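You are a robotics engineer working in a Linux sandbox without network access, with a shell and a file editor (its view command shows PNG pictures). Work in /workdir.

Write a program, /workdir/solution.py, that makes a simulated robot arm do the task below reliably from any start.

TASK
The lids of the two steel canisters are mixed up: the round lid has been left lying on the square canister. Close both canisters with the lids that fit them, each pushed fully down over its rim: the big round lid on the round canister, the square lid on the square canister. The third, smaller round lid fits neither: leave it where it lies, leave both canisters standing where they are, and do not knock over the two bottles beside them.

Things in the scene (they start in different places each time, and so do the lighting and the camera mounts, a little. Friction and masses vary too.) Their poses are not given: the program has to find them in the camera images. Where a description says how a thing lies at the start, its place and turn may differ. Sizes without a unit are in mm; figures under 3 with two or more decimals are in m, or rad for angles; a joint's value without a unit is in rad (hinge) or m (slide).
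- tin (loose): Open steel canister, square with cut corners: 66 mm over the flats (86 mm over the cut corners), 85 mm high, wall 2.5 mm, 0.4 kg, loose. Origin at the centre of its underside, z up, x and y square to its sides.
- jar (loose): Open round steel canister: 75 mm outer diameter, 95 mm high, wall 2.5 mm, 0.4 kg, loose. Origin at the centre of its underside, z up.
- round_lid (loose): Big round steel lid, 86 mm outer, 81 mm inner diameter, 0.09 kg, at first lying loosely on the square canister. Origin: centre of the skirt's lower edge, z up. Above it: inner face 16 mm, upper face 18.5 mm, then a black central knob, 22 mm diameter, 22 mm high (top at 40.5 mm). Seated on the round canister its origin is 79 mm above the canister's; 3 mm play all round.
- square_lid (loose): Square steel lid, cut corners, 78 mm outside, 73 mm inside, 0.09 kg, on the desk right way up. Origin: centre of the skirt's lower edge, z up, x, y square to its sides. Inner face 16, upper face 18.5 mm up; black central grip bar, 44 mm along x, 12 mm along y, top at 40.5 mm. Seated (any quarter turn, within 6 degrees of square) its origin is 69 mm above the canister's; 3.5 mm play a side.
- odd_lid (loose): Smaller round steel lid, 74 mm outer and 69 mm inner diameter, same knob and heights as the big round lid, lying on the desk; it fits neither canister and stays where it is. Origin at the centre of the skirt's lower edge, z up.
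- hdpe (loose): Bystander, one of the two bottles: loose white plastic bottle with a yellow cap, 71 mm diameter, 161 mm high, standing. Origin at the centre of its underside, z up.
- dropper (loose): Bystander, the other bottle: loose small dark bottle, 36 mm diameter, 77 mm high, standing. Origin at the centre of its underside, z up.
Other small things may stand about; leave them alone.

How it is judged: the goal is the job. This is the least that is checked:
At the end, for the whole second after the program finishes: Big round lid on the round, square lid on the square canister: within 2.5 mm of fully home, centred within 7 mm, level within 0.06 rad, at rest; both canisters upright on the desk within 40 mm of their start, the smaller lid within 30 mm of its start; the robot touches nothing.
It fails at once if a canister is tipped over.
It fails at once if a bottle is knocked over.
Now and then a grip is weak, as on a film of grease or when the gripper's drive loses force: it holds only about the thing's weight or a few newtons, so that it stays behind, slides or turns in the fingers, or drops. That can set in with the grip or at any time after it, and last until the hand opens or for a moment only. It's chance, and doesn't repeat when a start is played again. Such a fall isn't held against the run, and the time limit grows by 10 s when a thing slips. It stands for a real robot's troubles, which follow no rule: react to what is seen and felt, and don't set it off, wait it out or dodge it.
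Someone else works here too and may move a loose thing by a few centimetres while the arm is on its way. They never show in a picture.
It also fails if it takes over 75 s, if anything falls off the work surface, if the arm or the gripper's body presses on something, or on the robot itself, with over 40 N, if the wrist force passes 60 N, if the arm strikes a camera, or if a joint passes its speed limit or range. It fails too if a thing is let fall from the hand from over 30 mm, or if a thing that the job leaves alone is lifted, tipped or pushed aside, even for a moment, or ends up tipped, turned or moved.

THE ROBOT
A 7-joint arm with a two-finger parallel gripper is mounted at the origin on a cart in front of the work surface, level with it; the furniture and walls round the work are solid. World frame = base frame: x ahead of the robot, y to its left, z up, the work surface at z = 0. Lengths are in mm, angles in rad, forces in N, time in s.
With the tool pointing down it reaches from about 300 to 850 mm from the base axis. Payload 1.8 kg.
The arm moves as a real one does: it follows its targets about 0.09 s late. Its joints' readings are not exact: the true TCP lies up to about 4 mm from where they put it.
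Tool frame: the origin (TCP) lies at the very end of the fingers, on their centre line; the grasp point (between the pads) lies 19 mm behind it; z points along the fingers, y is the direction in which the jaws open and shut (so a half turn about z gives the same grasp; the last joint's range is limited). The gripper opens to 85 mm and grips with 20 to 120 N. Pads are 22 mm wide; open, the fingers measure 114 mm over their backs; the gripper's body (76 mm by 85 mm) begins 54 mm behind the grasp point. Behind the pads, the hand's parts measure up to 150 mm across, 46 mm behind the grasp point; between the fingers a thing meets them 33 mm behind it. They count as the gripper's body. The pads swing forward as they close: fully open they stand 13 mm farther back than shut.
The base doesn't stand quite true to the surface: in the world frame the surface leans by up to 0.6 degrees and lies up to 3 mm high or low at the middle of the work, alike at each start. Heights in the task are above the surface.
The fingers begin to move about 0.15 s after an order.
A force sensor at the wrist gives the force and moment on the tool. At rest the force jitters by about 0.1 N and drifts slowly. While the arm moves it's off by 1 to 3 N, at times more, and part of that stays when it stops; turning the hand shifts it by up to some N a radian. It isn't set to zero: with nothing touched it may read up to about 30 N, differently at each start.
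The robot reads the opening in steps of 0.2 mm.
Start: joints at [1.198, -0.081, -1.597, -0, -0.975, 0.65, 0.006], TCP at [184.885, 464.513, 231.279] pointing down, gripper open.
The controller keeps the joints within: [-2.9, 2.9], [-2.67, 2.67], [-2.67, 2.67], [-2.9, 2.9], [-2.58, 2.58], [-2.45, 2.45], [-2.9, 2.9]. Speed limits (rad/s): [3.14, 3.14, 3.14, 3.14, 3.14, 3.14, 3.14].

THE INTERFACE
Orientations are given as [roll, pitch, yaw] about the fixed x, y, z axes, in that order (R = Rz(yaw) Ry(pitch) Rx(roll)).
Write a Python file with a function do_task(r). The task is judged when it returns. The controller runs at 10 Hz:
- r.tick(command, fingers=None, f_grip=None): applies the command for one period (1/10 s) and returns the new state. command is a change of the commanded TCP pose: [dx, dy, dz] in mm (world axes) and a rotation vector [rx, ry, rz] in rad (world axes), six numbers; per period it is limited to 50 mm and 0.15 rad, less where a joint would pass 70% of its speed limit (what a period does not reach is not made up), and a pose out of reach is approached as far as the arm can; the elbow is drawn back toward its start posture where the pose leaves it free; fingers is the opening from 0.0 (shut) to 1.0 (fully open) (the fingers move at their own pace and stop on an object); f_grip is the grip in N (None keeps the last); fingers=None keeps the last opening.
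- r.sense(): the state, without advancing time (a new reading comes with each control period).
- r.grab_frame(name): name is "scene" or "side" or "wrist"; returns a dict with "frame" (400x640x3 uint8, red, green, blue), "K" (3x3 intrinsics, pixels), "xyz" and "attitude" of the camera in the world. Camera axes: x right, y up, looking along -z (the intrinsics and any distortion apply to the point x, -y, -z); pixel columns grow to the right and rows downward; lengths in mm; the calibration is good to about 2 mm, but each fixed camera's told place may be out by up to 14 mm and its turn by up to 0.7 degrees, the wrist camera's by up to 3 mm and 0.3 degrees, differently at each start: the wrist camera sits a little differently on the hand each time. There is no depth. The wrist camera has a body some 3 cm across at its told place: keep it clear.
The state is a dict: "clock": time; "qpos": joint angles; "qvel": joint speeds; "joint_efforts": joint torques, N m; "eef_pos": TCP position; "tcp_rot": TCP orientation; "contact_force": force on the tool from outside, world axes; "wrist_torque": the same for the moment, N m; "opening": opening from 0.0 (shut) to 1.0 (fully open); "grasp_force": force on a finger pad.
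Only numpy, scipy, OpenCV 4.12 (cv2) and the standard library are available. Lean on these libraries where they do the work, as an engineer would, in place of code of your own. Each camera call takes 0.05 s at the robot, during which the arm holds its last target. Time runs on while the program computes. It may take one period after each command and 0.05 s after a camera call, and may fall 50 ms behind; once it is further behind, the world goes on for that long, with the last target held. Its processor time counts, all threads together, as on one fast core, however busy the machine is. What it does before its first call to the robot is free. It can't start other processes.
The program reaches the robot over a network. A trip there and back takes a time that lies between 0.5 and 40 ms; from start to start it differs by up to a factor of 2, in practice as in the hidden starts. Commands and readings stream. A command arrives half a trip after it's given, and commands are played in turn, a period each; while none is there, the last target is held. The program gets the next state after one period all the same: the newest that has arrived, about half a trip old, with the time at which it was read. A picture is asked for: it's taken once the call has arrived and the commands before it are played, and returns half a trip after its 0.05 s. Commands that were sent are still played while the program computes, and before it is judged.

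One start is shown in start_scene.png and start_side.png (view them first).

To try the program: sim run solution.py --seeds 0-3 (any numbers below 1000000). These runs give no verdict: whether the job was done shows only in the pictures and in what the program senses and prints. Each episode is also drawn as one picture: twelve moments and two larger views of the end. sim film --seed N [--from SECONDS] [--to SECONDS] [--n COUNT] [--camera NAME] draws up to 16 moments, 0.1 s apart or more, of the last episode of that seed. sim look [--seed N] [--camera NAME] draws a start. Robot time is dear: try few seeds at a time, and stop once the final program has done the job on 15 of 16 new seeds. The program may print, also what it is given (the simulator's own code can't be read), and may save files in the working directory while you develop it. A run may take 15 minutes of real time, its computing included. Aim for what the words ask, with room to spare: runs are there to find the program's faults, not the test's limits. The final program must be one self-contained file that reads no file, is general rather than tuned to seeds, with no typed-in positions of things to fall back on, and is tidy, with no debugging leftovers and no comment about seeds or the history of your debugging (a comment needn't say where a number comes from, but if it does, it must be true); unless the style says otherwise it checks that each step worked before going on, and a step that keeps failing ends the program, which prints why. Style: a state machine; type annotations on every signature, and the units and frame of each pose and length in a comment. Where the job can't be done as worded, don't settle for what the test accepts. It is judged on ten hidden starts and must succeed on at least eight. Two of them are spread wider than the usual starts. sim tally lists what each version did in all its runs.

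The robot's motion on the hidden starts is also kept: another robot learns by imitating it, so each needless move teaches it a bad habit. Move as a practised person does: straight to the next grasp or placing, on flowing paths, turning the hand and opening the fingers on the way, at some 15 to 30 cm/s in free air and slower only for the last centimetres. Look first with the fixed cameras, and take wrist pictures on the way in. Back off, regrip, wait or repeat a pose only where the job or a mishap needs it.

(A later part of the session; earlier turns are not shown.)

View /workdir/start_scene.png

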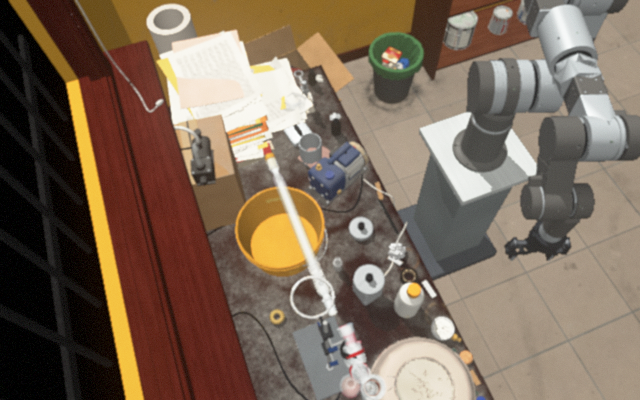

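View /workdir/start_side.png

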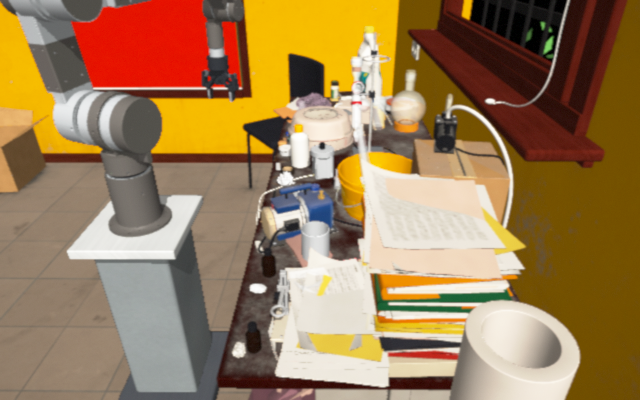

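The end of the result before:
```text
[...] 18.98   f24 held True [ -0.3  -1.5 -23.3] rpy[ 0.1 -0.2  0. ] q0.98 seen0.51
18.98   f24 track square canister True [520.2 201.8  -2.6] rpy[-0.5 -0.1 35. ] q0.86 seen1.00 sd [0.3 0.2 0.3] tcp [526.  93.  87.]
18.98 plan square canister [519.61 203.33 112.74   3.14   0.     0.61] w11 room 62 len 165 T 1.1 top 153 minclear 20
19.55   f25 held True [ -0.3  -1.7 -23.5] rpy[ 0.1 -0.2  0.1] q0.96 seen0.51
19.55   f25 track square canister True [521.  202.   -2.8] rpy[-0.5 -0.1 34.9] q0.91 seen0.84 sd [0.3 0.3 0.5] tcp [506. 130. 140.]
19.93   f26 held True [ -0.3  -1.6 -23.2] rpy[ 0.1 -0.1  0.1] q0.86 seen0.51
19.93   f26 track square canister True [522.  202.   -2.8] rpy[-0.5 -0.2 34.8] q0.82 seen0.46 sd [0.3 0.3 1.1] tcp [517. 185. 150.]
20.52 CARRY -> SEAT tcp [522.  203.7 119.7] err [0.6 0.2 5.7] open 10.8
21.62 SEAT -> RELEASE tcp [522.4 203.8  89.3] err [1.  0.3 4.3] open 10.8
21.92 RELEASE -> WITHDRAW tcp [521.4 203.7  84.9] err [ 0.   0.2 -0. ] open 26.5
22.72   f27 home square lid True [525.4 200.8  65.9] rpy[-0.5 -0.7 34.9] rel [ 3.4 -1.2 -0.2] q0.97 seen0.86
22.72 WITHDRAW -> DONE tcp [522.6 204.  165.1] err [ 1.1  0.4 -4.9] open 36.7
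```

```bash
cd /workdir; f=$(ls -t data/r_*|head -1); python3 show.py $f t 2.5 15 | grep -E ' v *[0-9]+ w'
```

View /workdir/pics/s.png

```text
2.57 [512.1 210.5 161.8] v172 w0.01 [-13.9   7.6   6.5] F [  3.8   8.7 -16.7] T [ 135.5 -125.2  -98.4] op 47.8 gf 0.0
2.67 [519.  204.9 150.6] v143 w0.00 [-8.6  8.7 15.6] F [  6.1   9.2 -14.4] T [ 139.5 -296.8  -92.2] op 47.8 gf 0.0
2.85 [521.8 202.2 138.8] v124 w0.00 [-4.3  1.4  9.8] F [  3.6   7.4 -17. ] T [  59.8 -127.4  -88.7] op 47.8 gf 0.0
2.95 [522.6 201.4 128.2] v107 w0.00 [ 4.5  4.1 18.8] F [  7.3  10.  -13.1] T [ 203.4 -367.8  -88.2] op 47.8 gf 0.0
3.05 [522.6 201.2 119.3] v 89 w0.00 [ 0.9  1.  12.2] F [  5.2   8.4 -16.2] T [ 134.4 -222.5  -91.5] op 47.8 gf 0.0
3.15 [522.6 201.2 112.1] v 72 w0.00 [-0.7 -0.1  7.9] F [  5.3   9.  -16.7] T [ 157.5 -236.   -81.8] op 47.8 gf 0.0
3.25 [522.6 201.2 107.1] v 50 w0.00 [0.1 0.3 6. ] F [  5.5   9.1 -15.6] T [ 173.5 -253.   -94.6] op 47.8 gf 0.0
3.35 [522.6 201.2 104.5] v 26 w0.00 [-0.   0.1  3.4] F [  5.1   8.6 -15.9] T [ 155.7 -241.4  -96.7] op 47.8 gf 0.0
3.45 [522.6 201.2 103.8] v  7 w0.00 [-0.1  0.1  1.1] F [  4.9   9.2 -15.8] T [ 153.5 -231.   -88.2] op 47.8 gf 0.0
3.55 [522.6 201.2 103.8] v  0 w0.00 [0.1 0.2 0.3] F [  4.9   9.5 -16.1] T [ 179.  -217.8  -99.2] op 46.5 gf 0.0
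3.65 [522.6 201.2 103.8] v  0 w0.00 [0.3 0.3 0.4] F [  5.    9.3 -16.1] T [ 155.8 -238.   -88.8] op 32.3 gf 0.0
3.75 [522.6 201.2 103.8] v  0 w0.00 [0.3 0.3 0.6] F [  4.3   9.7 -16.5] T [ 171.7 -160.1  -91.8] op 20.2 gf 43.9
3.85 [522.6 201.2 103.8] v  0 w0.00 [0.7 0.2 0.6] F [  5.4   9.1 -15.6] T [ 169.  -261.9  -91. ] op 20.2 gf 44.1
4.03 [522.6 201.2 106.8] v 30 w0.00 [ 0.6  0.1 -2.5] F [  4.9   9.5 -14.5] T [ 197.6 -217.   -80.6] op 20.2 gf 44.2
4.13 [522.6 201.1 114.8] v 81 w0.00 [  0.6   0.2 -10.5] F [  5.3   9.2 -14.6] T [ 187.1 -259.6  -84.2] op 20.2 gf 44.2
4.23 [522.5 200.3 129.8] v150 w0.00 [ -3.4  -0.7 -23.8] F [  4.9   8.1 -18.6] T [ 119.6 -226.6  -82.8] op 20.2 gf 44.0
4.33 [521.7 195.9 149.8] v205 w0.02 [ -3.6   2.8 -29. ] F [  4.6   9.3 -18.2] T [ 176.1 -227.   -94.3] op 20.2 gf 44.0
4.43 [519.9 184.6 170.7] v238 w0.05 [  2.   11.9 -25.5] F [  5.2  10.2 -16.8] T [ 228.2 -290.5  -90.5] op 20.2 gf 44.0
4.62 [516.7 165.4 187.6] v258 w0.06 [  7.9  19.3 -10.3] F [  7.8  11.6 -14.8] T [ 366.9 -476.9  -80.7] op 20.2 gf 44.0
4.72 [512.5 140.6 197.4] v270 w0.06 [  2.2  26.9 -14.6] F [  2.8   7.5 -19.3] T [ 44.  -15.1 -91.4] op 20.2 gf 44.0
4.82 [508.  113.5 201.4] v277 w0.06 [ 9.6 31.9 -0.6] F [  7.   10.  -15.4] T [ 248.4 -341.8  -74.5] op 20.2 gf 44.0
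4.92 [503.5  86.  202.5] v280 w0.06 [ 8.  31.2  3.4] F [  6.3   8.9 -16.3] T [ 118.1 -220.2  -74.6] op 20.2 gf 44.0
5.02 [498.9  58.3 203. ] v280 w0.06 [ 6.6 30.6  3.8] F [  6.3   8.3 -17.2] T [ 141.  -222.3  -80.9] op 20.2 gf 44.1
5.12 [494.3  30.7 203.4] v280 w0.06 [ 6.5 30.5  3.8] F [  5.    8.8 -17.4] T [ 118.  -222.6  -75. ] op 20.2 gf 44.1
5.22 [489.7   3.1 203.8] v280 w0.06 [ 6.4 30.4  3.7] F [  6.9   7.8 -16.7] T [ 123.4 -207.   -73.8] op 20.2 gf 44.1
5.32 [485.1 -24.5 204.2] v280 w0.06 [ 6.3 30.4  3.8] F [  6.2   8.6 -18.3] T [ 116.2 -199.7  -51. ] op 20.2 gf 44.0
5.42 [480.5 -52.1 204.7] v280 w0.06 [ 6.3 30.3  3.8] F [  5.3   9.1 -18.1] T [ 102.  -175.7  -49.6] op 20.2 gf 44.0
5.52 [475.9 -79.7 205.1] v280 w0.06 [ 6.2 30.3  3.9] F [  5.3   7.6 -15.7] T [ 103.8 -186.8  -52.7] op 20.2 gf 44.0
5.62 [ 471.3 -107.4  205.5] v280 w0.06 [ 6.1 30.3  3.9] F [  5.4   8.8 -16.8] T [ 103.5 -166.4  -37.9] op 20.2 gf 44.0
5.80 [ 466.  -136.2  204.2] v294 w0.06 [ 4.8 26.2  4.9] F [  6.7  11.  -17.3] T [ 322.2 -202.   -26.6] op 20.2 gf 44.1
5.90 [ 460.7 -165.1  203. ] v294 w0.06 [ 5.7 34.5  5.2] F [  6.4   4.1 -15.2] T [-143.6 -193.9  -25.9] op 20.2 gf 44.1
6.00 [ 455.4 -193.7  201.2] v291 w0.06 [ 3.2 36.5  2.9] F [  7.    9.6 -17. ] T [ 160.9 -134.4  -32.3] op 20.2 gf 44.1
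6.18 [ 450.8 -219.   198.8] v258 w0.05 [ 1.7 26.2  2.5] F [  6.   10.3 -17.2] T [ 291.  -135.6  -30.4] op 20.2 gf 44.1
6.28 [ 446.8 -240.7  193.2] v228 w0.03 [ 3.8 27.9  7.9] F [  4.4   5.  -15.8] T [-150.7  -92.5  -19.6] op 20.2 gf 44.1
6.47 [ 443.5 -257.   184. ] v190 w0.01 [ 0.3 18.3  7.9] F [  4.4   9.1 -17.7] T [210.  -16.  -21.9] op 20.2 gf 44.1
6.57 [ 441.3 -268.5  172.9] v162 w0.00 [ 3.5 15.6 15.4] F [  5.1   5.3 -15.6] T [ -59.8 -111.7  -17.1] op 20.2 gf 44.1
6.67 [ 439.9 -275.4  161.1] v137 w0.00 [ 2.9 10.3 15.1] F [  6.4   8.8 -17.7] T [185.9 -83.1  -3.6] op 20.2 gf 44.1
6.85 [ 439.2 -279.4  150. ] v118 w0.00 [-0.3  4.7  9.9] F [  4.7   9.  -17.8] T [196.3  42.  -13.7] op 20.2 gf 44.1
6.95 [ 438.8 -281.2  140.5] v 97 w0.00 [ 4.   1.2 14.7] F [  6.9   6.7 -14.9] T [  -5.8 -225.5   -9.2] op 20.2 gf 44.1
7.05 [ 438.7 -282.   132.4] v 81 w0.00 [0.5 1.4 9.9] F [  5.5   7.8 -16.9] T [135.9 -71.8  -7.9] op 20.2 gf 44.1
7.15 [ 438.7 -282.2  125.9] v 65 w0.00 [-0.4  1.1  6.8] F [  6.    7.8 -16.5] T [  78.9 -107.1  -11.1] op 20.2 gf 44.0
7.25 [ 438.6 -282.3  121.6] v 44 w0.00 [0.2 0.3 5.1] F [  6.1   7.7 -17.6] T [  62.4 -131.8  -15. ] op 21.3 gf 9.2
7.35 [ 438.6 -282.3  118.4] v 32 w0.00 [-0.   0.3  3.7] F [  6.2   7.8 -16.8] T [  88.1 -113.1  -14.5] op 19.6 gf 45.7
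7.45 [ 438.6 -282.3  115.6] v 27 w0.00 [0.2 0.1 3.3] F [  6.2   7.7 -17.2] T [  65.  -126.2  -14.4] op 19.6 gf 45.8
7.55 [ 438.6 -282.3  112.1] v 35 w0.00 [ 0.3 -0.1  4.2] F [  6.3   8.3 -16.8] T [ 112.7 -116.   -16.1] op 19.6 gf 45.8
7.65 [ 438.6 -282.3  108.6] v 35 w0.00 [ 0.4 -0.2  4.4] F [  6.    7.6 -16.8] T [  83.5 -135.9  -14.4] op 19.6 gf 45.8
7.75 [ 438.6 -282.3  105.1] v 35 w0.00 [0.1 0.  4. ] F [  5.9   8.  -16.9] T [ 100.1 -128.1  -15.3] op 19.6 gf 45.8
7.85 [ 438.6 -282.3  101.6] v 35 w0.00 [0.  0.1 4.6] F [ 5.1  9.8 -5.1] T [253.4 148.1 -33.9] op 19.6 gf 47.1
7.95 [ 438.6 -282.3  106.4] v 48 w0.00 [ 0.6 -0.5 -0.3] F [ 3.2 10.9  2.9] T [572.  512.7 -32.4] op 19.6 gf 47.8
8.05 [ 438.6 -282.3  115.9] v 95 w0.00 [ 0.6 -0.4 -9.8] F [ 3.6 10.8  1.6] T [515.1 441.  -27.1] op 19.6 gf 47.7
8.15 [ 438.6 -282.3  130.2] v143 w0.00 [ -0.6   0.4 -22.5] F [  6.5   7.2 -18.4] T [  72.3 -219.8  -21.8] op 19.6 gf 45.8
8.25 [ 438.6 -282.3  144.5] v143 w0.00 [ -3.4   2.2 -24.2] F [  5.5   7.8 -17.9] T [123.3 -54.4 -16.3] op 19.6 gf 45.8
8.35 [ 438.6 -282.3  158.8] v143 w0.00 [  0.5  -0.4 -18.7] F [  5.9   6.5 -16.2] T [  48.1 -164.3  -22.3] op 19.6 gf 45.8
8.45 [ 438.6 -282.3  173.1] v143 w0.00 [  0.6  -0.4 -16.7] F [  5.4   7.9 -16.5] T [ 102.  -126.4  -11.3] op 19.6 gf 45.8
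8.55 [ 438.6 -282.3  187.4] v143 w0.00 [  0.1  -0.  -16.6] F [  6.    7.7 -17.1] T [ 112.3 -111.5  -11. ] op 19.6 gf 45.8
8.65 [ 438.6 -282.3  196.9] v 95 w0.00 [  0.2  -0.1 -11.6] F [  5.7   6.7 -17.1] T [101.7 -93.9 -21. ] op 19.6 gf 45.8
8.75 [ 438.6 -282.3  201.6] v 48 w0.00 [ 1.  -0.6 -5. ] F [  6.7   8.1 -16.2] T [  94.7 -133.1  -12. ] op 19.6 gf 45.8
8.85 [ 438.5 -282.2  204.7] v 30 w0.00 [ 0.6 -0.4 -3.1] F [  5.8   8.1 -16.8] T [ 108.2 -115.7  -19.9] op 19.6 gf 45.8
8.95 [ 437.  -281.2  212.3] v 78 w0.00 [ 1.1 -0.7 -8.6] F [  5.5   7.1 -17.4] T [  58.9 -129.6  -13.7] op 19.6 gf 45.8
9.05 [ 430.1 -276.8  219.3] v108 w0.00 [  5.9  -3.7 -10. ] F [  5.5   7.4 -17.4] T [  83.4 -123.7  -14.8] op 19.6 gf 45.8
9.15 [ 417.7 -268.8  218. ] v149 w0.00 [14.6 -9.5  1.5] F [  6.6   8.2 -16.2] T [ 145.8 -122.5  -21.8] op 19.6 gf 45.8
9.25 [ 403.8 -259.9  205.2] v209 w0.00 [ 19.  -12.5  19.7] F [  6.3   7.7 -14.6] T [ 115.5 -110.5  -17.6] op 19.6 gf 45.8
9.35 [ 396.8 -255.4  186.9] v201 w0.00 [12.2 -8.  27.6] F [  5.7   8.  -16.7] T [123.3 -42.4 -16.3] op 19.6 gf 45.8
9.53 [ 398.4 -256.2  170.2] v167 w0.00 [-3.3  2.  18.7] F [  5.2   8.9 -18.3] T [199.6 -12.8 -13.7] op 19.6 gf 45.8
9.63 [ 406.  -261.   157.7] v154 w0.00 [-3.8  2.  24.2] F [  8.    6.6 -14.5] T [  20.  -240.2   -6.5] op 19.6 gf 45.8
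9.73 [ 414.8 -266.5  149.5] v134 w0.00 [-10.8   6.   13. ] F [  5.3   8.2 -18.2] T [129.7 -53.7  -1.1] op 19.6 gf 45.8
9.92 [ 423.2 -271.9  143.5] v116 w0.00 [-14.    7.3  -0. ] F [  3.3   9.1 -18. ] T [212.2 110.6 -16.6] op 19.6 gf 45.8
10.02 [ 430.1 -276.2  138.6] v 95 w0.00 [-8.5  3.7  6.5] F [  6.6   7.6 -16.4] T [  12.4 -206.2  -13.2] op 19.6 gf 45.8
10.12 [ 434.7 -279.1  133.7] v 73 w0.00 [-5.7  2.5  5.4] F [  7.2   8.1 -17.6] T [ 133.9 -144.2  -13.1] op 19.6 gf 45.8
10.22 [ 437.  -280.6  128.4] v 60 w0.00 [-4.   1.6  4.7] F [  5.5   7.6 -17.2] T [  76.6 -109.9  -15.9] op 19.6 gf 45.8
10.32 [ 437.6 -281.   124.4] v 40 w0.00 [-2.1  0.7  4. ] F [  5.9   7.4 -16.7] T [  96.5 -107.2  -16. ] op 19.6 gf 45.8
10.42 [ 437.6 -281.   121.2] v 32 w0.00 [-0.5 -0.2  3.9] F [  5.7   8.3 -17. ] T [121.5 -88.9 -10.5] op 19.6 gf 45.8
10.52 [ 437.6 -281.   118.5] v 27 w0.00 [ 2.1 -1.8  6. ] F [  5.9   7.7 -16.7] T [  96.4 -101.5   -1.7] op 19.6 gf 45.8
10.62 [ 437.6 -281.   115. ] v 35 w0.00 [ 2.5 -2.1  7.3] F [  6.4   7.4 -16.2] T [100.5 -79.8 -10.5] op 19.6 gf 45.8
10.72 [ 437.6 -281.   111.5] v 35 w0.00 [ 1.1 -1.2  5.9] F [  5.9   7.6 -15.8] T [109.9 -96.6  -8.4] op 19.6 gf 45.8
10.82 [ 437.6 -281.   108. ] v 35 w0.00 [ 0.4 -0.6  4.7] F [  5.8   7.4 -16.7] T [104.1 -98.5 -19.8] op 19.6 gf 45.8
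10.92 [ 437.6 -281.   104.5] v 35 w0.00 [ 0.2 -0.4  4.3] F [  6.3   7.8 -17.1] T [ 103.4 -104.7  -19.2] op 19.6 gf 45.8
11.02 [ 437.6 -281.   101.7] v 29 w0.00 [ 0.3 -0.3  4.5] F [ 4.9  9.8 -7.3] T [264.4 158.2 -15.5] op 19.6 gf 46.8
11.12 [ 437.6 -281.   106.4] v 48 w0.00 [ 1.1 -1.  -0.4] F [3.2 9.5 1.2] T [357.1 435.6 -40.9] op 19.6 gf 47.6
11.22 [ 437.6 -281.   115.9] v 95 w0.00 [ 1.1 -1.  -9.9] F [ 3.5  9.7 -0.2] T [304.9 372.8 -30.7] op 19.6 gf 47.6
11.32 [ 437.6 -281.   130.2] v143 w0.00 [ -0.7   0.2 -22.4] F [  6.4   7.  -18.5] T [  64.8 -167.1  -19.6] op 19.6 gf 45.8
11.42 [ 437.6 -281.   144.5] v143 w0.00 [ -3.1   1.9 -23.8] F [  5.3   7.4 -18.8] T [143.5 -55.2  -6.6] op 19.6 gf 45.8
11.52 [ 437.6 -281.   158.8] v143 w0.00 [  0.5  -0.5 -18.4] F [  6.5   7.2 -17. ] T [  65.1 -164.4  -11.6] op 19.6 gf 45.8
11.62 [ 437.6 -281.   173.1] v143 w0.00 [  0.5  -0.5 -16.6] F [  5.6   7.4 -16.6] T [ 97.8 -98.8 -16.1] op 19.6 gf 45.8
11.72 [ 437.6 -281.   187.4] v143 w0.00 [  0.   -0.1 -16.5] F [  6.1   7.3 -16.7] T [  88.2 -113.3  -18.7] op 19.6 gf 45.8
11.82 [ 437.6 -281.   196.9] v 95 w0.00 [  0.1  -0.2 -11.6] F [  5.3   7.7 -16.5] T [117.9 -80.3 -11.4] op 19.6 gf 45.8
11.92 [ 437.6 -281.   201.7] v 48 w0.00 [ 0.9 -0.7 -5. ] F [  6.8   7.9 -15.8] T [ 100.8 -116.1  -11.1] op 19.6 gf 45.8
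12.02 [ 437.5 -280.9  204.7] v 30 w0.00 [ 0.6 -0.4 -3.1] F [  5.9   7.1 -17.1] T [  71.9 -103.3  -12.6] op 19.6 gf 45.8
12.12 [ 436.  -280.   212.3] v 78 w0.00 [ 1.  -0.7 -8.6] F [  6.6   7.6 -17.2] T [  87.5 -140.8  -10.7] op 19.6 gf 45.8
12.22 [ 429.1 -275.6  219.5] v108 w0.00 [  5.8  -3.8 -10.1] F [  6.    7.5 -17. ] T [  97.1 -108.3  -14.9] op 19.6 gf 45.8
12.32 [ 416.6 -267.6  218.4] v149 w0.00 [14.5 -9.3  1.2] F [  6.3   8.5 -16.7] T [139.3 -97.9 -15.9] op 19.6 gf 45.8
12.42 [ 402.7 -258.6  206. ] v207 w0.00 [ 19.2 -12.3  19.3] F [  5.3   8.7 -14.8] T [113.1 -89.4  -4.1] op 19.6 gf 45.8
12.52 [ 395.8 -254.2  188. ] v198 w0.00 [12.2 -7.8 27.3] F [  4.8   9.  -16.7] T [121.1 -19.8 -13.2] op 19.6 gf 45.8
12.70 [ 397.8 -255.5  171.3] v168 w0.00 [-3.4  2.6 18.8] F [  4.9   8.6 -18.1] T [205.4  -0.5 -13.5] op 19.6 gf 45.8
12.80 [ 405.8 -260.6  158.9] v157 w0.00 [-4.1  2.8 24.3] F [  7.2   7.4 -14.7] T [  29.1 -254.5   -9.1] op 19.6 gf 45.8
12.90 [ 415.  -266.5  150.6] v137 w0.00 [-10.8   7.   13. ] F [  5.2   8.  -18.2] T [119.2 -44.5 -17.5] op 19.6 gf 45.8
13.08 [ 423.3 -271.8  144.8] v115 w0.00 [-12.6   8.    0.8] F [  4.2   9.2 -17.6] T [195.7  70.9  -8.9] op 19.6 gf 45.8
13.18 [ 430.2 -276.2  139.9] v 95 w0.00 [-7.4  4.4  7.1] F [  7.    6.9 -15.2] T [  -0.9 -191.3  -11.5] op 19.6 gf 45.8
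13.28 [ 434.7 -279.1  135. ] v 73 w0.00 [-4.7  3.1  5.7] F [  6.3   8.  -17.4] T [ 130.  -135.3  -15.8] op 19.6 gf 45.8
13.38 [ 436.9 -280.5  129.7] v 59 w0.00 [-3.2  1.7  4.8] F [  6.    7.8 -17.3] T [ 85.9 -99.4  -5.4] op 19.6 gf 45.8
13.48 [ 437.5 -280.8  125.9] v 39 w0.00 [-1.5  0.9  3.9] F [  5.6   8.  -16.8] T [  80.7 -114.6   -9.1] op 19.6 gf 45.8
13.58 [ 437.5 -280.8  122.8] v 31 w0.00 [-0.6  0.6  3.9] F [  5.9   7.9 -17.3] T [109.6 -88.5 -20.5] op 19.6 gf 45.8
13.68 [ 437.5 -280.8  120.2] v 26 w0.00 [ 2.4 -1.2  6.1] F [  6.3   7.8 -16.6] T [  84.1 -114.2  -16.9] op 19.6 gf 45.8
13.78 [ 437.5 -280.8  116.7] v 35 w0.00 [ 2.7 -1.3  7.2] F [  6.1   7.9 -16.1] T [ 105.9 -111.4  -17.5] op 19.6 gf 45.8
13.88 [ 437.5 -280.8  113.2] v 35 w0.00 [ 1.3 -0.4  5.8] F [  5.6   8.1 -16.9] T [ 131.9 -100.1   -6.1] op 19.6 gf 45.8
13.98 [ 437.5 -280.8  109.7] v 35 w0.00 [0.6 0.  4.7] F [  5.6   8.1 -16.2] T [ 110.7 -101.6   -6.9] op 19.6 gf 45.8
14.08 [ 437.5 -280.8  106.2] v 35 w0.00 [0.5 0.1 4.3] F [  5.9   8.1 -16.3] T [ 107.7 -110.7  -14.6] op 19.6 gf 45.8
14.18 [ 437.5 -280.8  103.4] v 29 w0.00 [ 0.2 -0.1  3.5] F [  5.9   7.7 -16.2] T [  78.5 -110.4  -10.8] op 19.6 gf 45.8
14.28 [ 437.5 -280.8  101.1] v 22 w0.00 [ 0.9 -0.5  5. ] F [ 4.2  9.6 -1.9] T [270.8 307.4 -41.8] op 19.6 gf 47.3
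14.38 [ 437.5 -280.8  101.1] v  0 w0.00 [ 1.3 -0.8  4.9] F [ 2.6 10.1  5.3] T [412.7 592.4 -39. ] op 19.6 gf 48.0
14.48 [ 437.5 -280.8  101.1] v  0 w0.00 [ 1.7 -1.1  4.8] F [ 3.3  9.6 -1.7] T [384.6 343.8 -37.3] op 20.9 gf 14.2
14.58 [ 437.5 -280.8  101.1] v  0 w0.00 [-0.  -0.1 -0.1] F [  5.2   8.4 -17.3] T [140.7 -21.6  -9.1] op 35.3 gf 0.0
14.68 [ 437.4 -280.8  104.8] v 37 w0.00 [ 0.6 -0.3 -3.6] F [  6.    8.2 -15.9] T [ 114.  -103.7   -7.5] op 46.1 gf 0.0
14.78 [ 437.5 -280.8  114.1] v 93 w0.00 [  0.   -0.  -13.3] F [  6.6   7.7 -16.1] T [  90.2 -155.   -13.6] op 46.1 gf 0.0
14.88 [ 438.4 -277.6  130.2] v164 w0.01 [ -4.7  -0.8 -24.6] F [  5.3   7.3 -18.3] T [ 94.1 -82.6 -17.3] op 46.1 gf 0.0
14.98 [ 441.5 -266.9  147.5] v205 w0.02 [ -5.1 -10.1 -24. ] F [  5.    7.4 -16.7] T [ 52.1 -87.2  -8.3] op 46.1 gf 0.0
```

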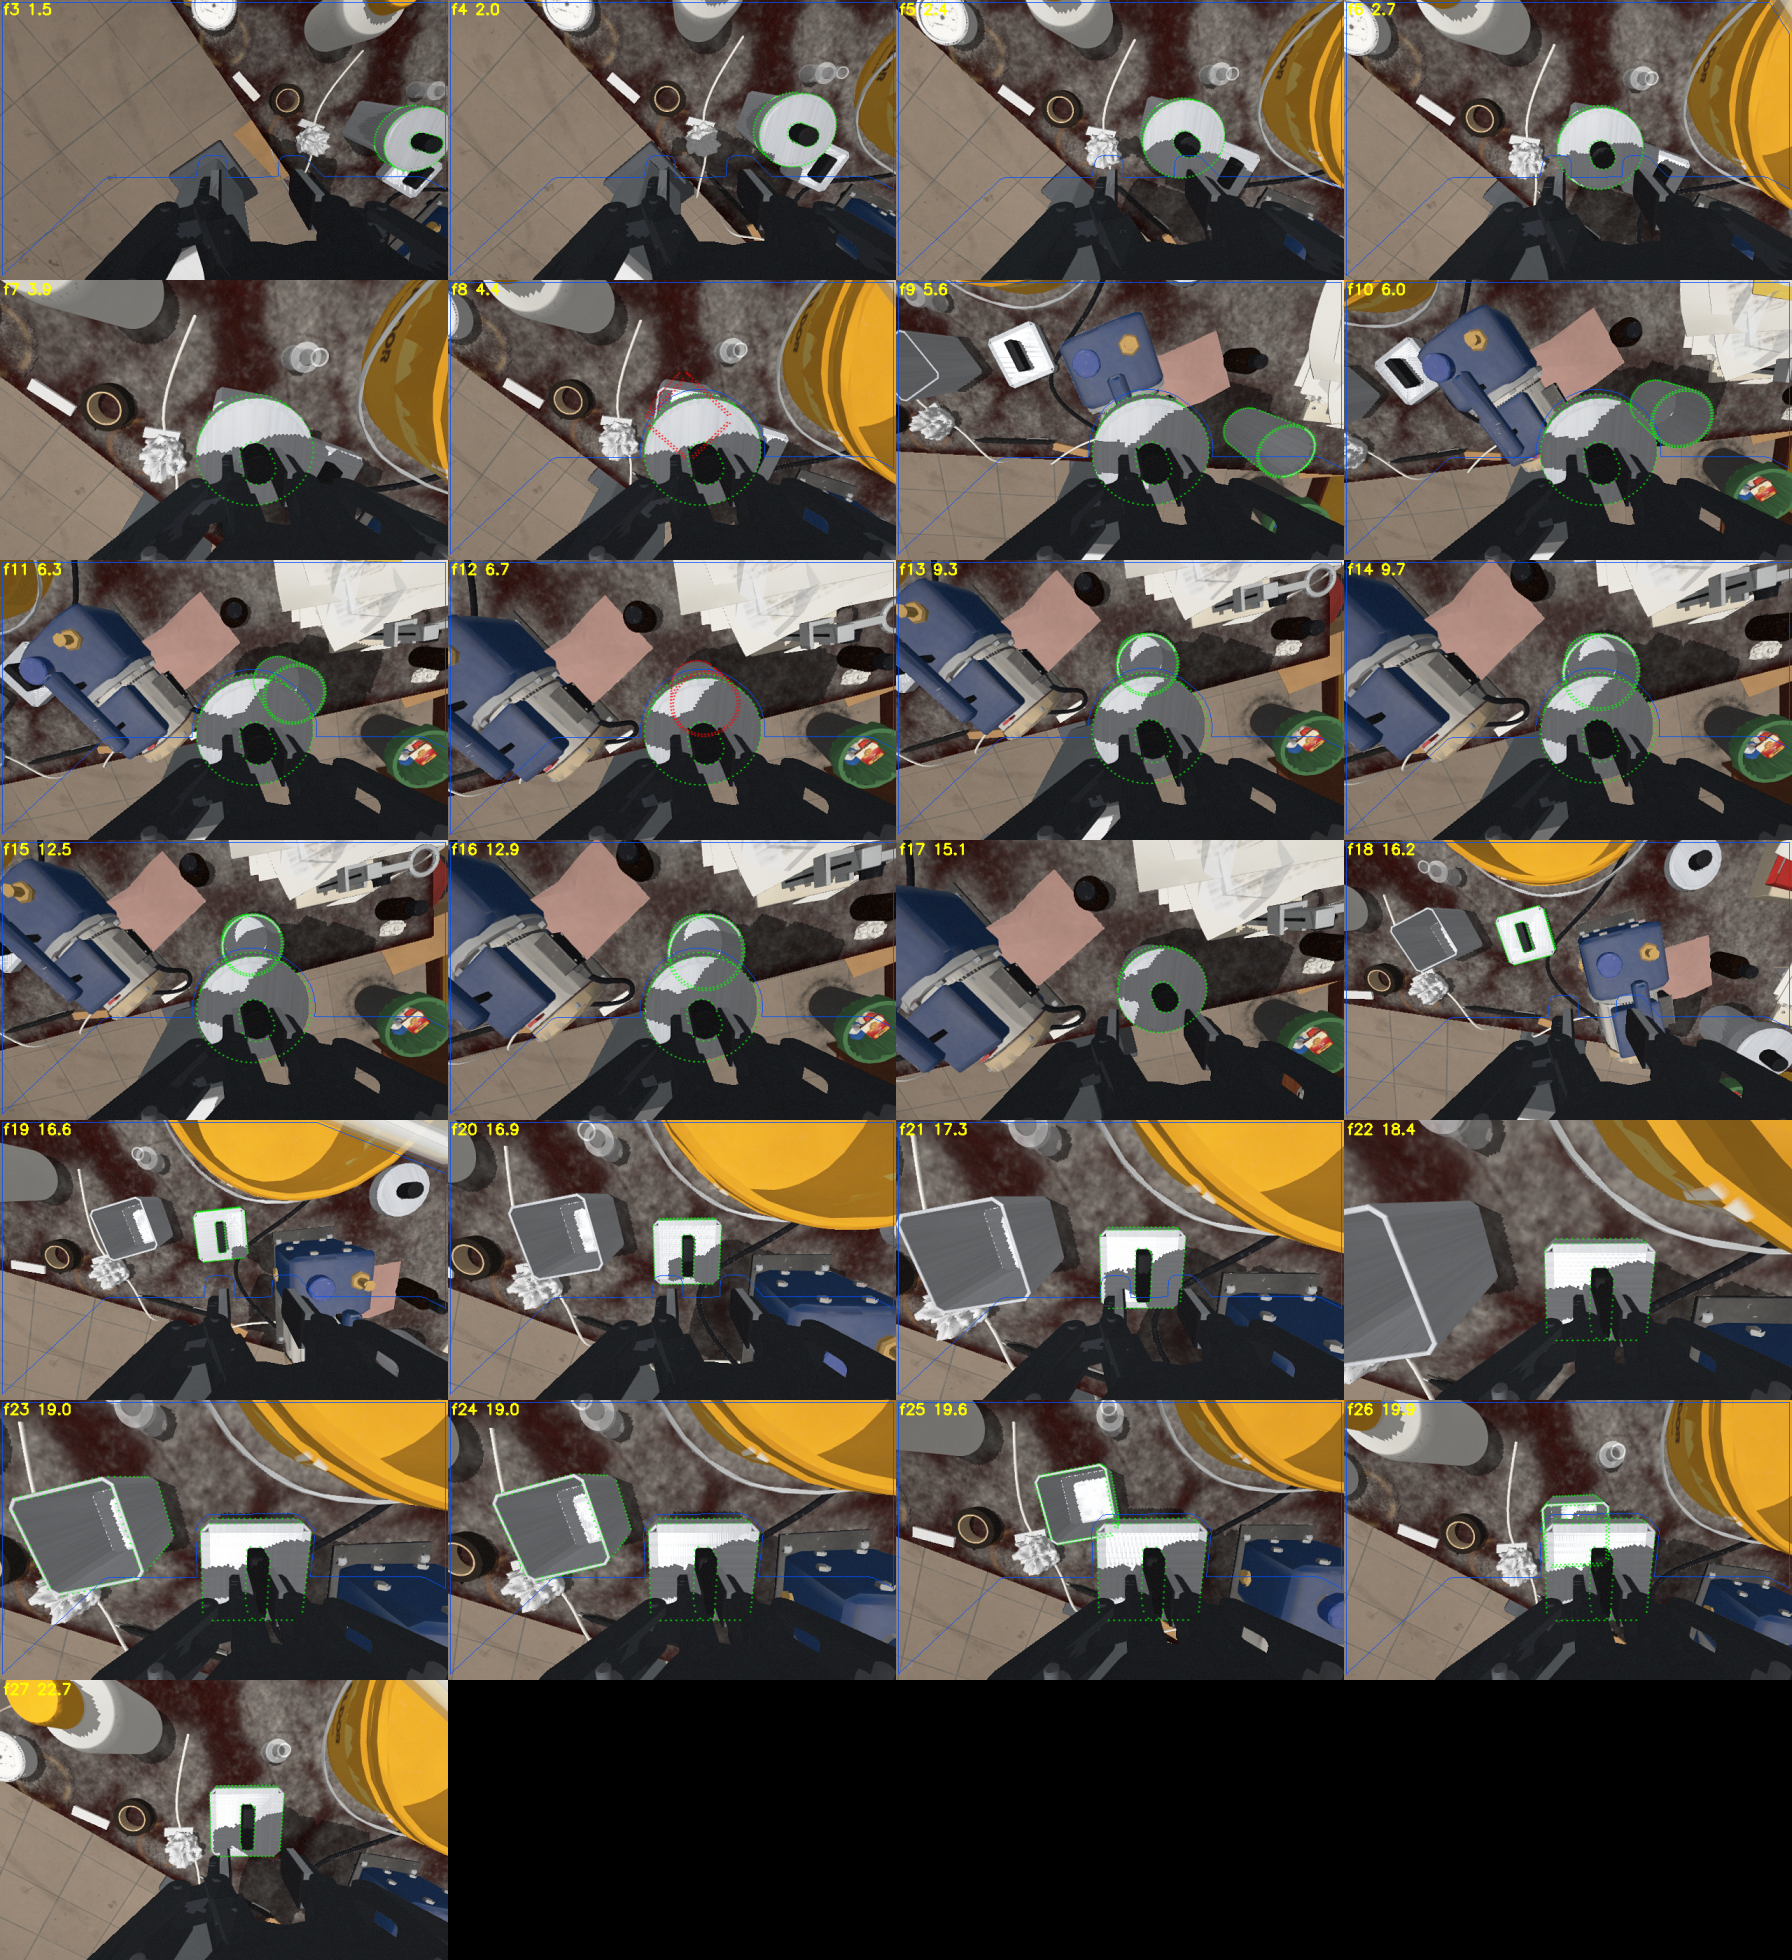

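```bash
cd /workdir; export OPENBLAS_NUM_THREADS=1; cat > t3.py <<'E'
from common import *
import solution as m
np.set_printoptions(precision=1,suppress=True,linewidth=200)
L,F=pickle.load(open(sorted(glob.glob('data/sv_*'))[0],'rb'))
for sh,p in ((m.ROUND_LID,m.make_pose((523,201,81))),(m.SQUARE_LID,m.make_pose((540.5,85,-2.5),(0,0,.44)))):
  for f in F[2:]:
    V=m.View(f);V.clear[250:]=0
    e=m.fit(V,sh,p,m.loose_prior(sh,p,5,.008),(8,5,3,2))
    if e.quality>.6 and e.seen>.8: print(sh.name,f['name'],f['xyz'],'yaw %.1f'%f['c'][3],e.pose[:3,3],'%.2f'%e.quality)
L=pickle.load(open(sorted(glob.glob('data/r_*'))[0],'rb'))
for i in (7,9,11,12,13,14,15,16):
    f=L['frames'][i];V=m.View(f);V.clear[255:]=0;V.clear[225:,280:410]=0;p=f['draw'][0][1]
    for dz in (0,-6):
      q=m.displaced(p,np.array([0,0,dz,0,0,0.]))
      e=m.fit(V,m.ROUND_LID,q,m.Estimate(q,m.spread(3,8,.01,.001)),(10,6,3,2));print(i,dz,m.displacement(p,e.pose)*[1,1,1,57,57,57],'%.2f'%e.quality,np.sqrt(np.diag(e.covariance))[:3],end=' | ')
    print()
E
python3 t3.py; python3 show.py $(ls -t data/r_*|head -1) 11 13 17 27 >/dev/null
```

View /workdir/pics/s.png

```text
round lid still [428.4 318.4 432. ] yaw 1.6 [525.1 202.   81.2] 0.81
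round lid mov [432.  307.1 433.2] yaw 1.6 [524.9 202.   81.7] 0.80
round lid mov [436.8 258.6 432.5] yaw 1.6 [524.4 201.9  81.1] 0.90
round lid mov [443.8 204.6 432.2] yaw 1.6 [523.7 201.7  80.7] 0.95
round lid mov [448.2 170.8 432. ] yaw 1.6 [523.5 201.8  79.9] 0.97
round lid still [448.4 168.6 432. ] yaw 1.6 [523.5 201.8  79.8] 0.97
round lid still [568.8  22.2 432. ] yaw 0.0 [518.8 203.6  80. ] 0.81
round lid still [548.6 221.6 431.9] yaw 0.0 [521.6 203.2  80.7] 0.96
round lid still [501.8 131.4 432. ] yaw -1.6 [523.1 206.2  80.7] 0.96
round lid mov [503.7 122.2 433.1] yaw -1.6 [523.  206.2  80.7] 0.97
round lid mov [502.1  75.9 432.5] yaw -1.6 [522.5 206.3  81.1] 0.88
square lid mov [443.8 204.6 432.2] yaw 1.6 [543.8  85.   -1.8] 0.95
square lid mov [448.2 170.8 432. ] yaw 1.6 [543.6  84.8  -2.8] 0.96
square lid still [448.4 168.6 432. ] yaw 1.6 [543.6  84.7  -2.7] 0.96
square lid still [448.2   8.5 431.9] yaw 1.6 [541.3  84.4  -4. ] 0.95
square lid still [ 568.7 -178.3  432. ] yaw 0.0 [536.6  86.2  -3.2] 0.76
square lid still [568.8  22.2 432. ] yaw 0.0 [539.6  86.2  -3.1] 0.97
square lid still [548.6 221.6 431.9] yaw 0.0 [542.2  86.9  -2.5] 0.96
square lid still [501.8 131.4 432. ] yaw -1.6 [544.   89.4  -1.4] 0.96
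square lid mov [503.7 122.2 433.1] yaw -1.6 [544.   89.2  -1.9] 0.95
square lid mov [502.1  75.9 432.5] yaw -1.6 [543.5  89.1  -2.4] 0.98
square lid mov [502.2  10.7 432.5] yaw -1.6 [542.9  89.2  -3.1] 0.98
square lid mov [502.2 -62.3 432.4] yaw -1.6 [541.9  89.3  -3.8] 0.96
7 0 [ 0.   0.   0.1 -0.  -0.   0. ] 0.87 [0.2 0.3 1.2] | 7 -6 [ 0.  -0.  -0.2 -0.  -0.   0. ] 0.87 [0.2 0.3 1.2] | 
9 0 [ 0.   0.   0.2  0.1 -0.  -0. ] 0.91 [0.2 0.2 0.8] | 9 -6 [ 0.   0.   0.   0.1 -0.  -0. ] 0.91 [0.2 0.2 0.8] | 
11 0 [-0.  -0.  -0.3  0.  -0.   0. ] 0.74 [0.3 0.3 1.5] | 11 -6 [-0.1 -0.  -0.7 -0.  -0.   0. ] 0.75 [0.3 0.3 1.5] | 
12 0 [-0.  -0.  -0.2  0.  -0.1  0. ] 0.78 [0.3 0.3 1.3] | 12 -6 [-0.1 -0.1 -0.6  0.  -0.1  0. ] 0.78 [0.3 0.3 1.2] | 
13 0 [-0.4  0.  -2.6  0.1 -0.1 -0. ] 0.69 [0.3 0.2 2. ] | 13 -6 [-0.4  0.  -3.1  0.1 -0.1  0. ] 0.69 [0.3 0.2 2. ] | 
14 0 [-0.5  0.1 -3.6  0.  -0.1  0. ] 0.75 [0.3 0.2 1.6] | 14 -6 [-0.6  0.1 -3.8  0.1 -0.1  0. ] 0.75 [0.3 0.3 1.7] | 
15 0 [-0.1  0.  -1.2  0.1 -0.1 -0. ] 0.66 [0.3 0.2 2. ] | 15 -6 [-0.2  0.  -1.7  0.  -0.1 -0. ] 0.67 [0.3 0.2 2. ] | 
16 0 [-0.2  0.1 -2.   0.1 -0.1  0. ] 0.76 [0.3 0.2 1.6] | 16 -6 [-0.3  0.  -2.5  0.1 -0.1  0. ] 0.76 [0.3 0.2 1.7] |
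```

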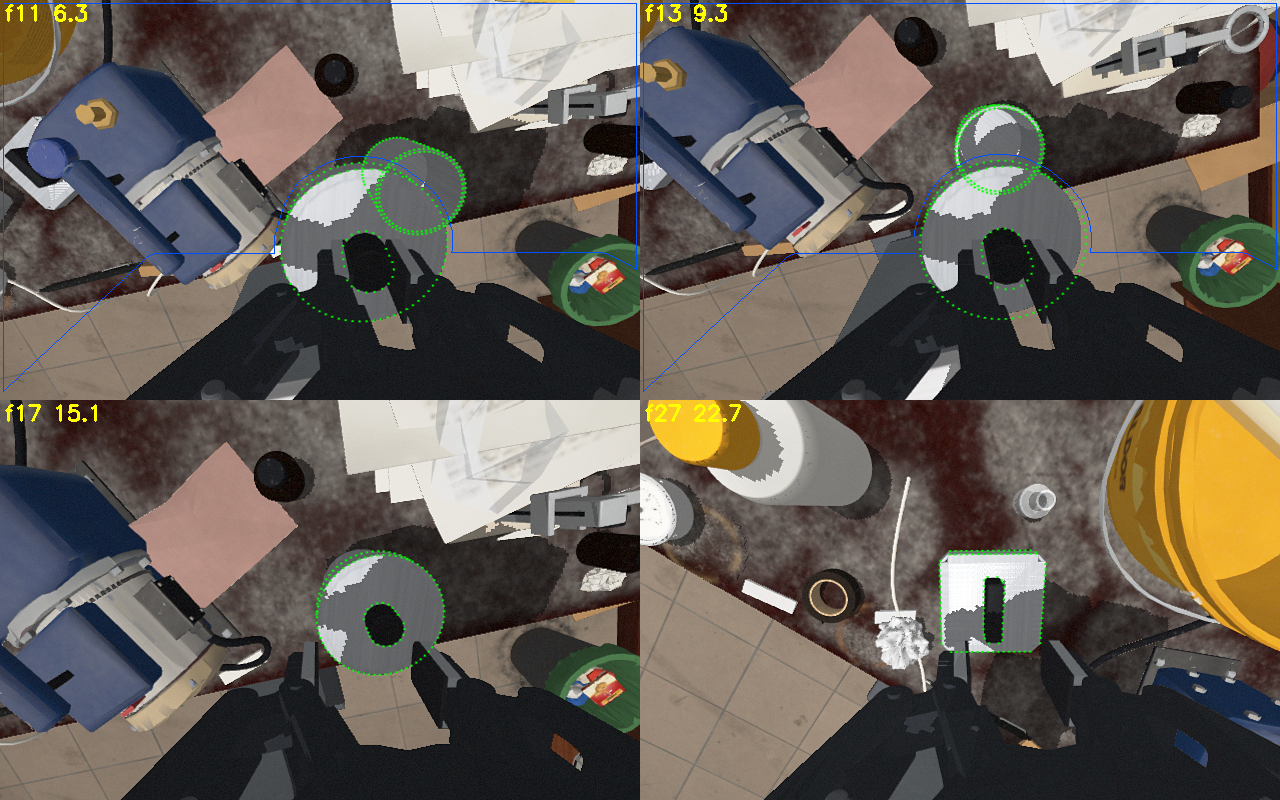

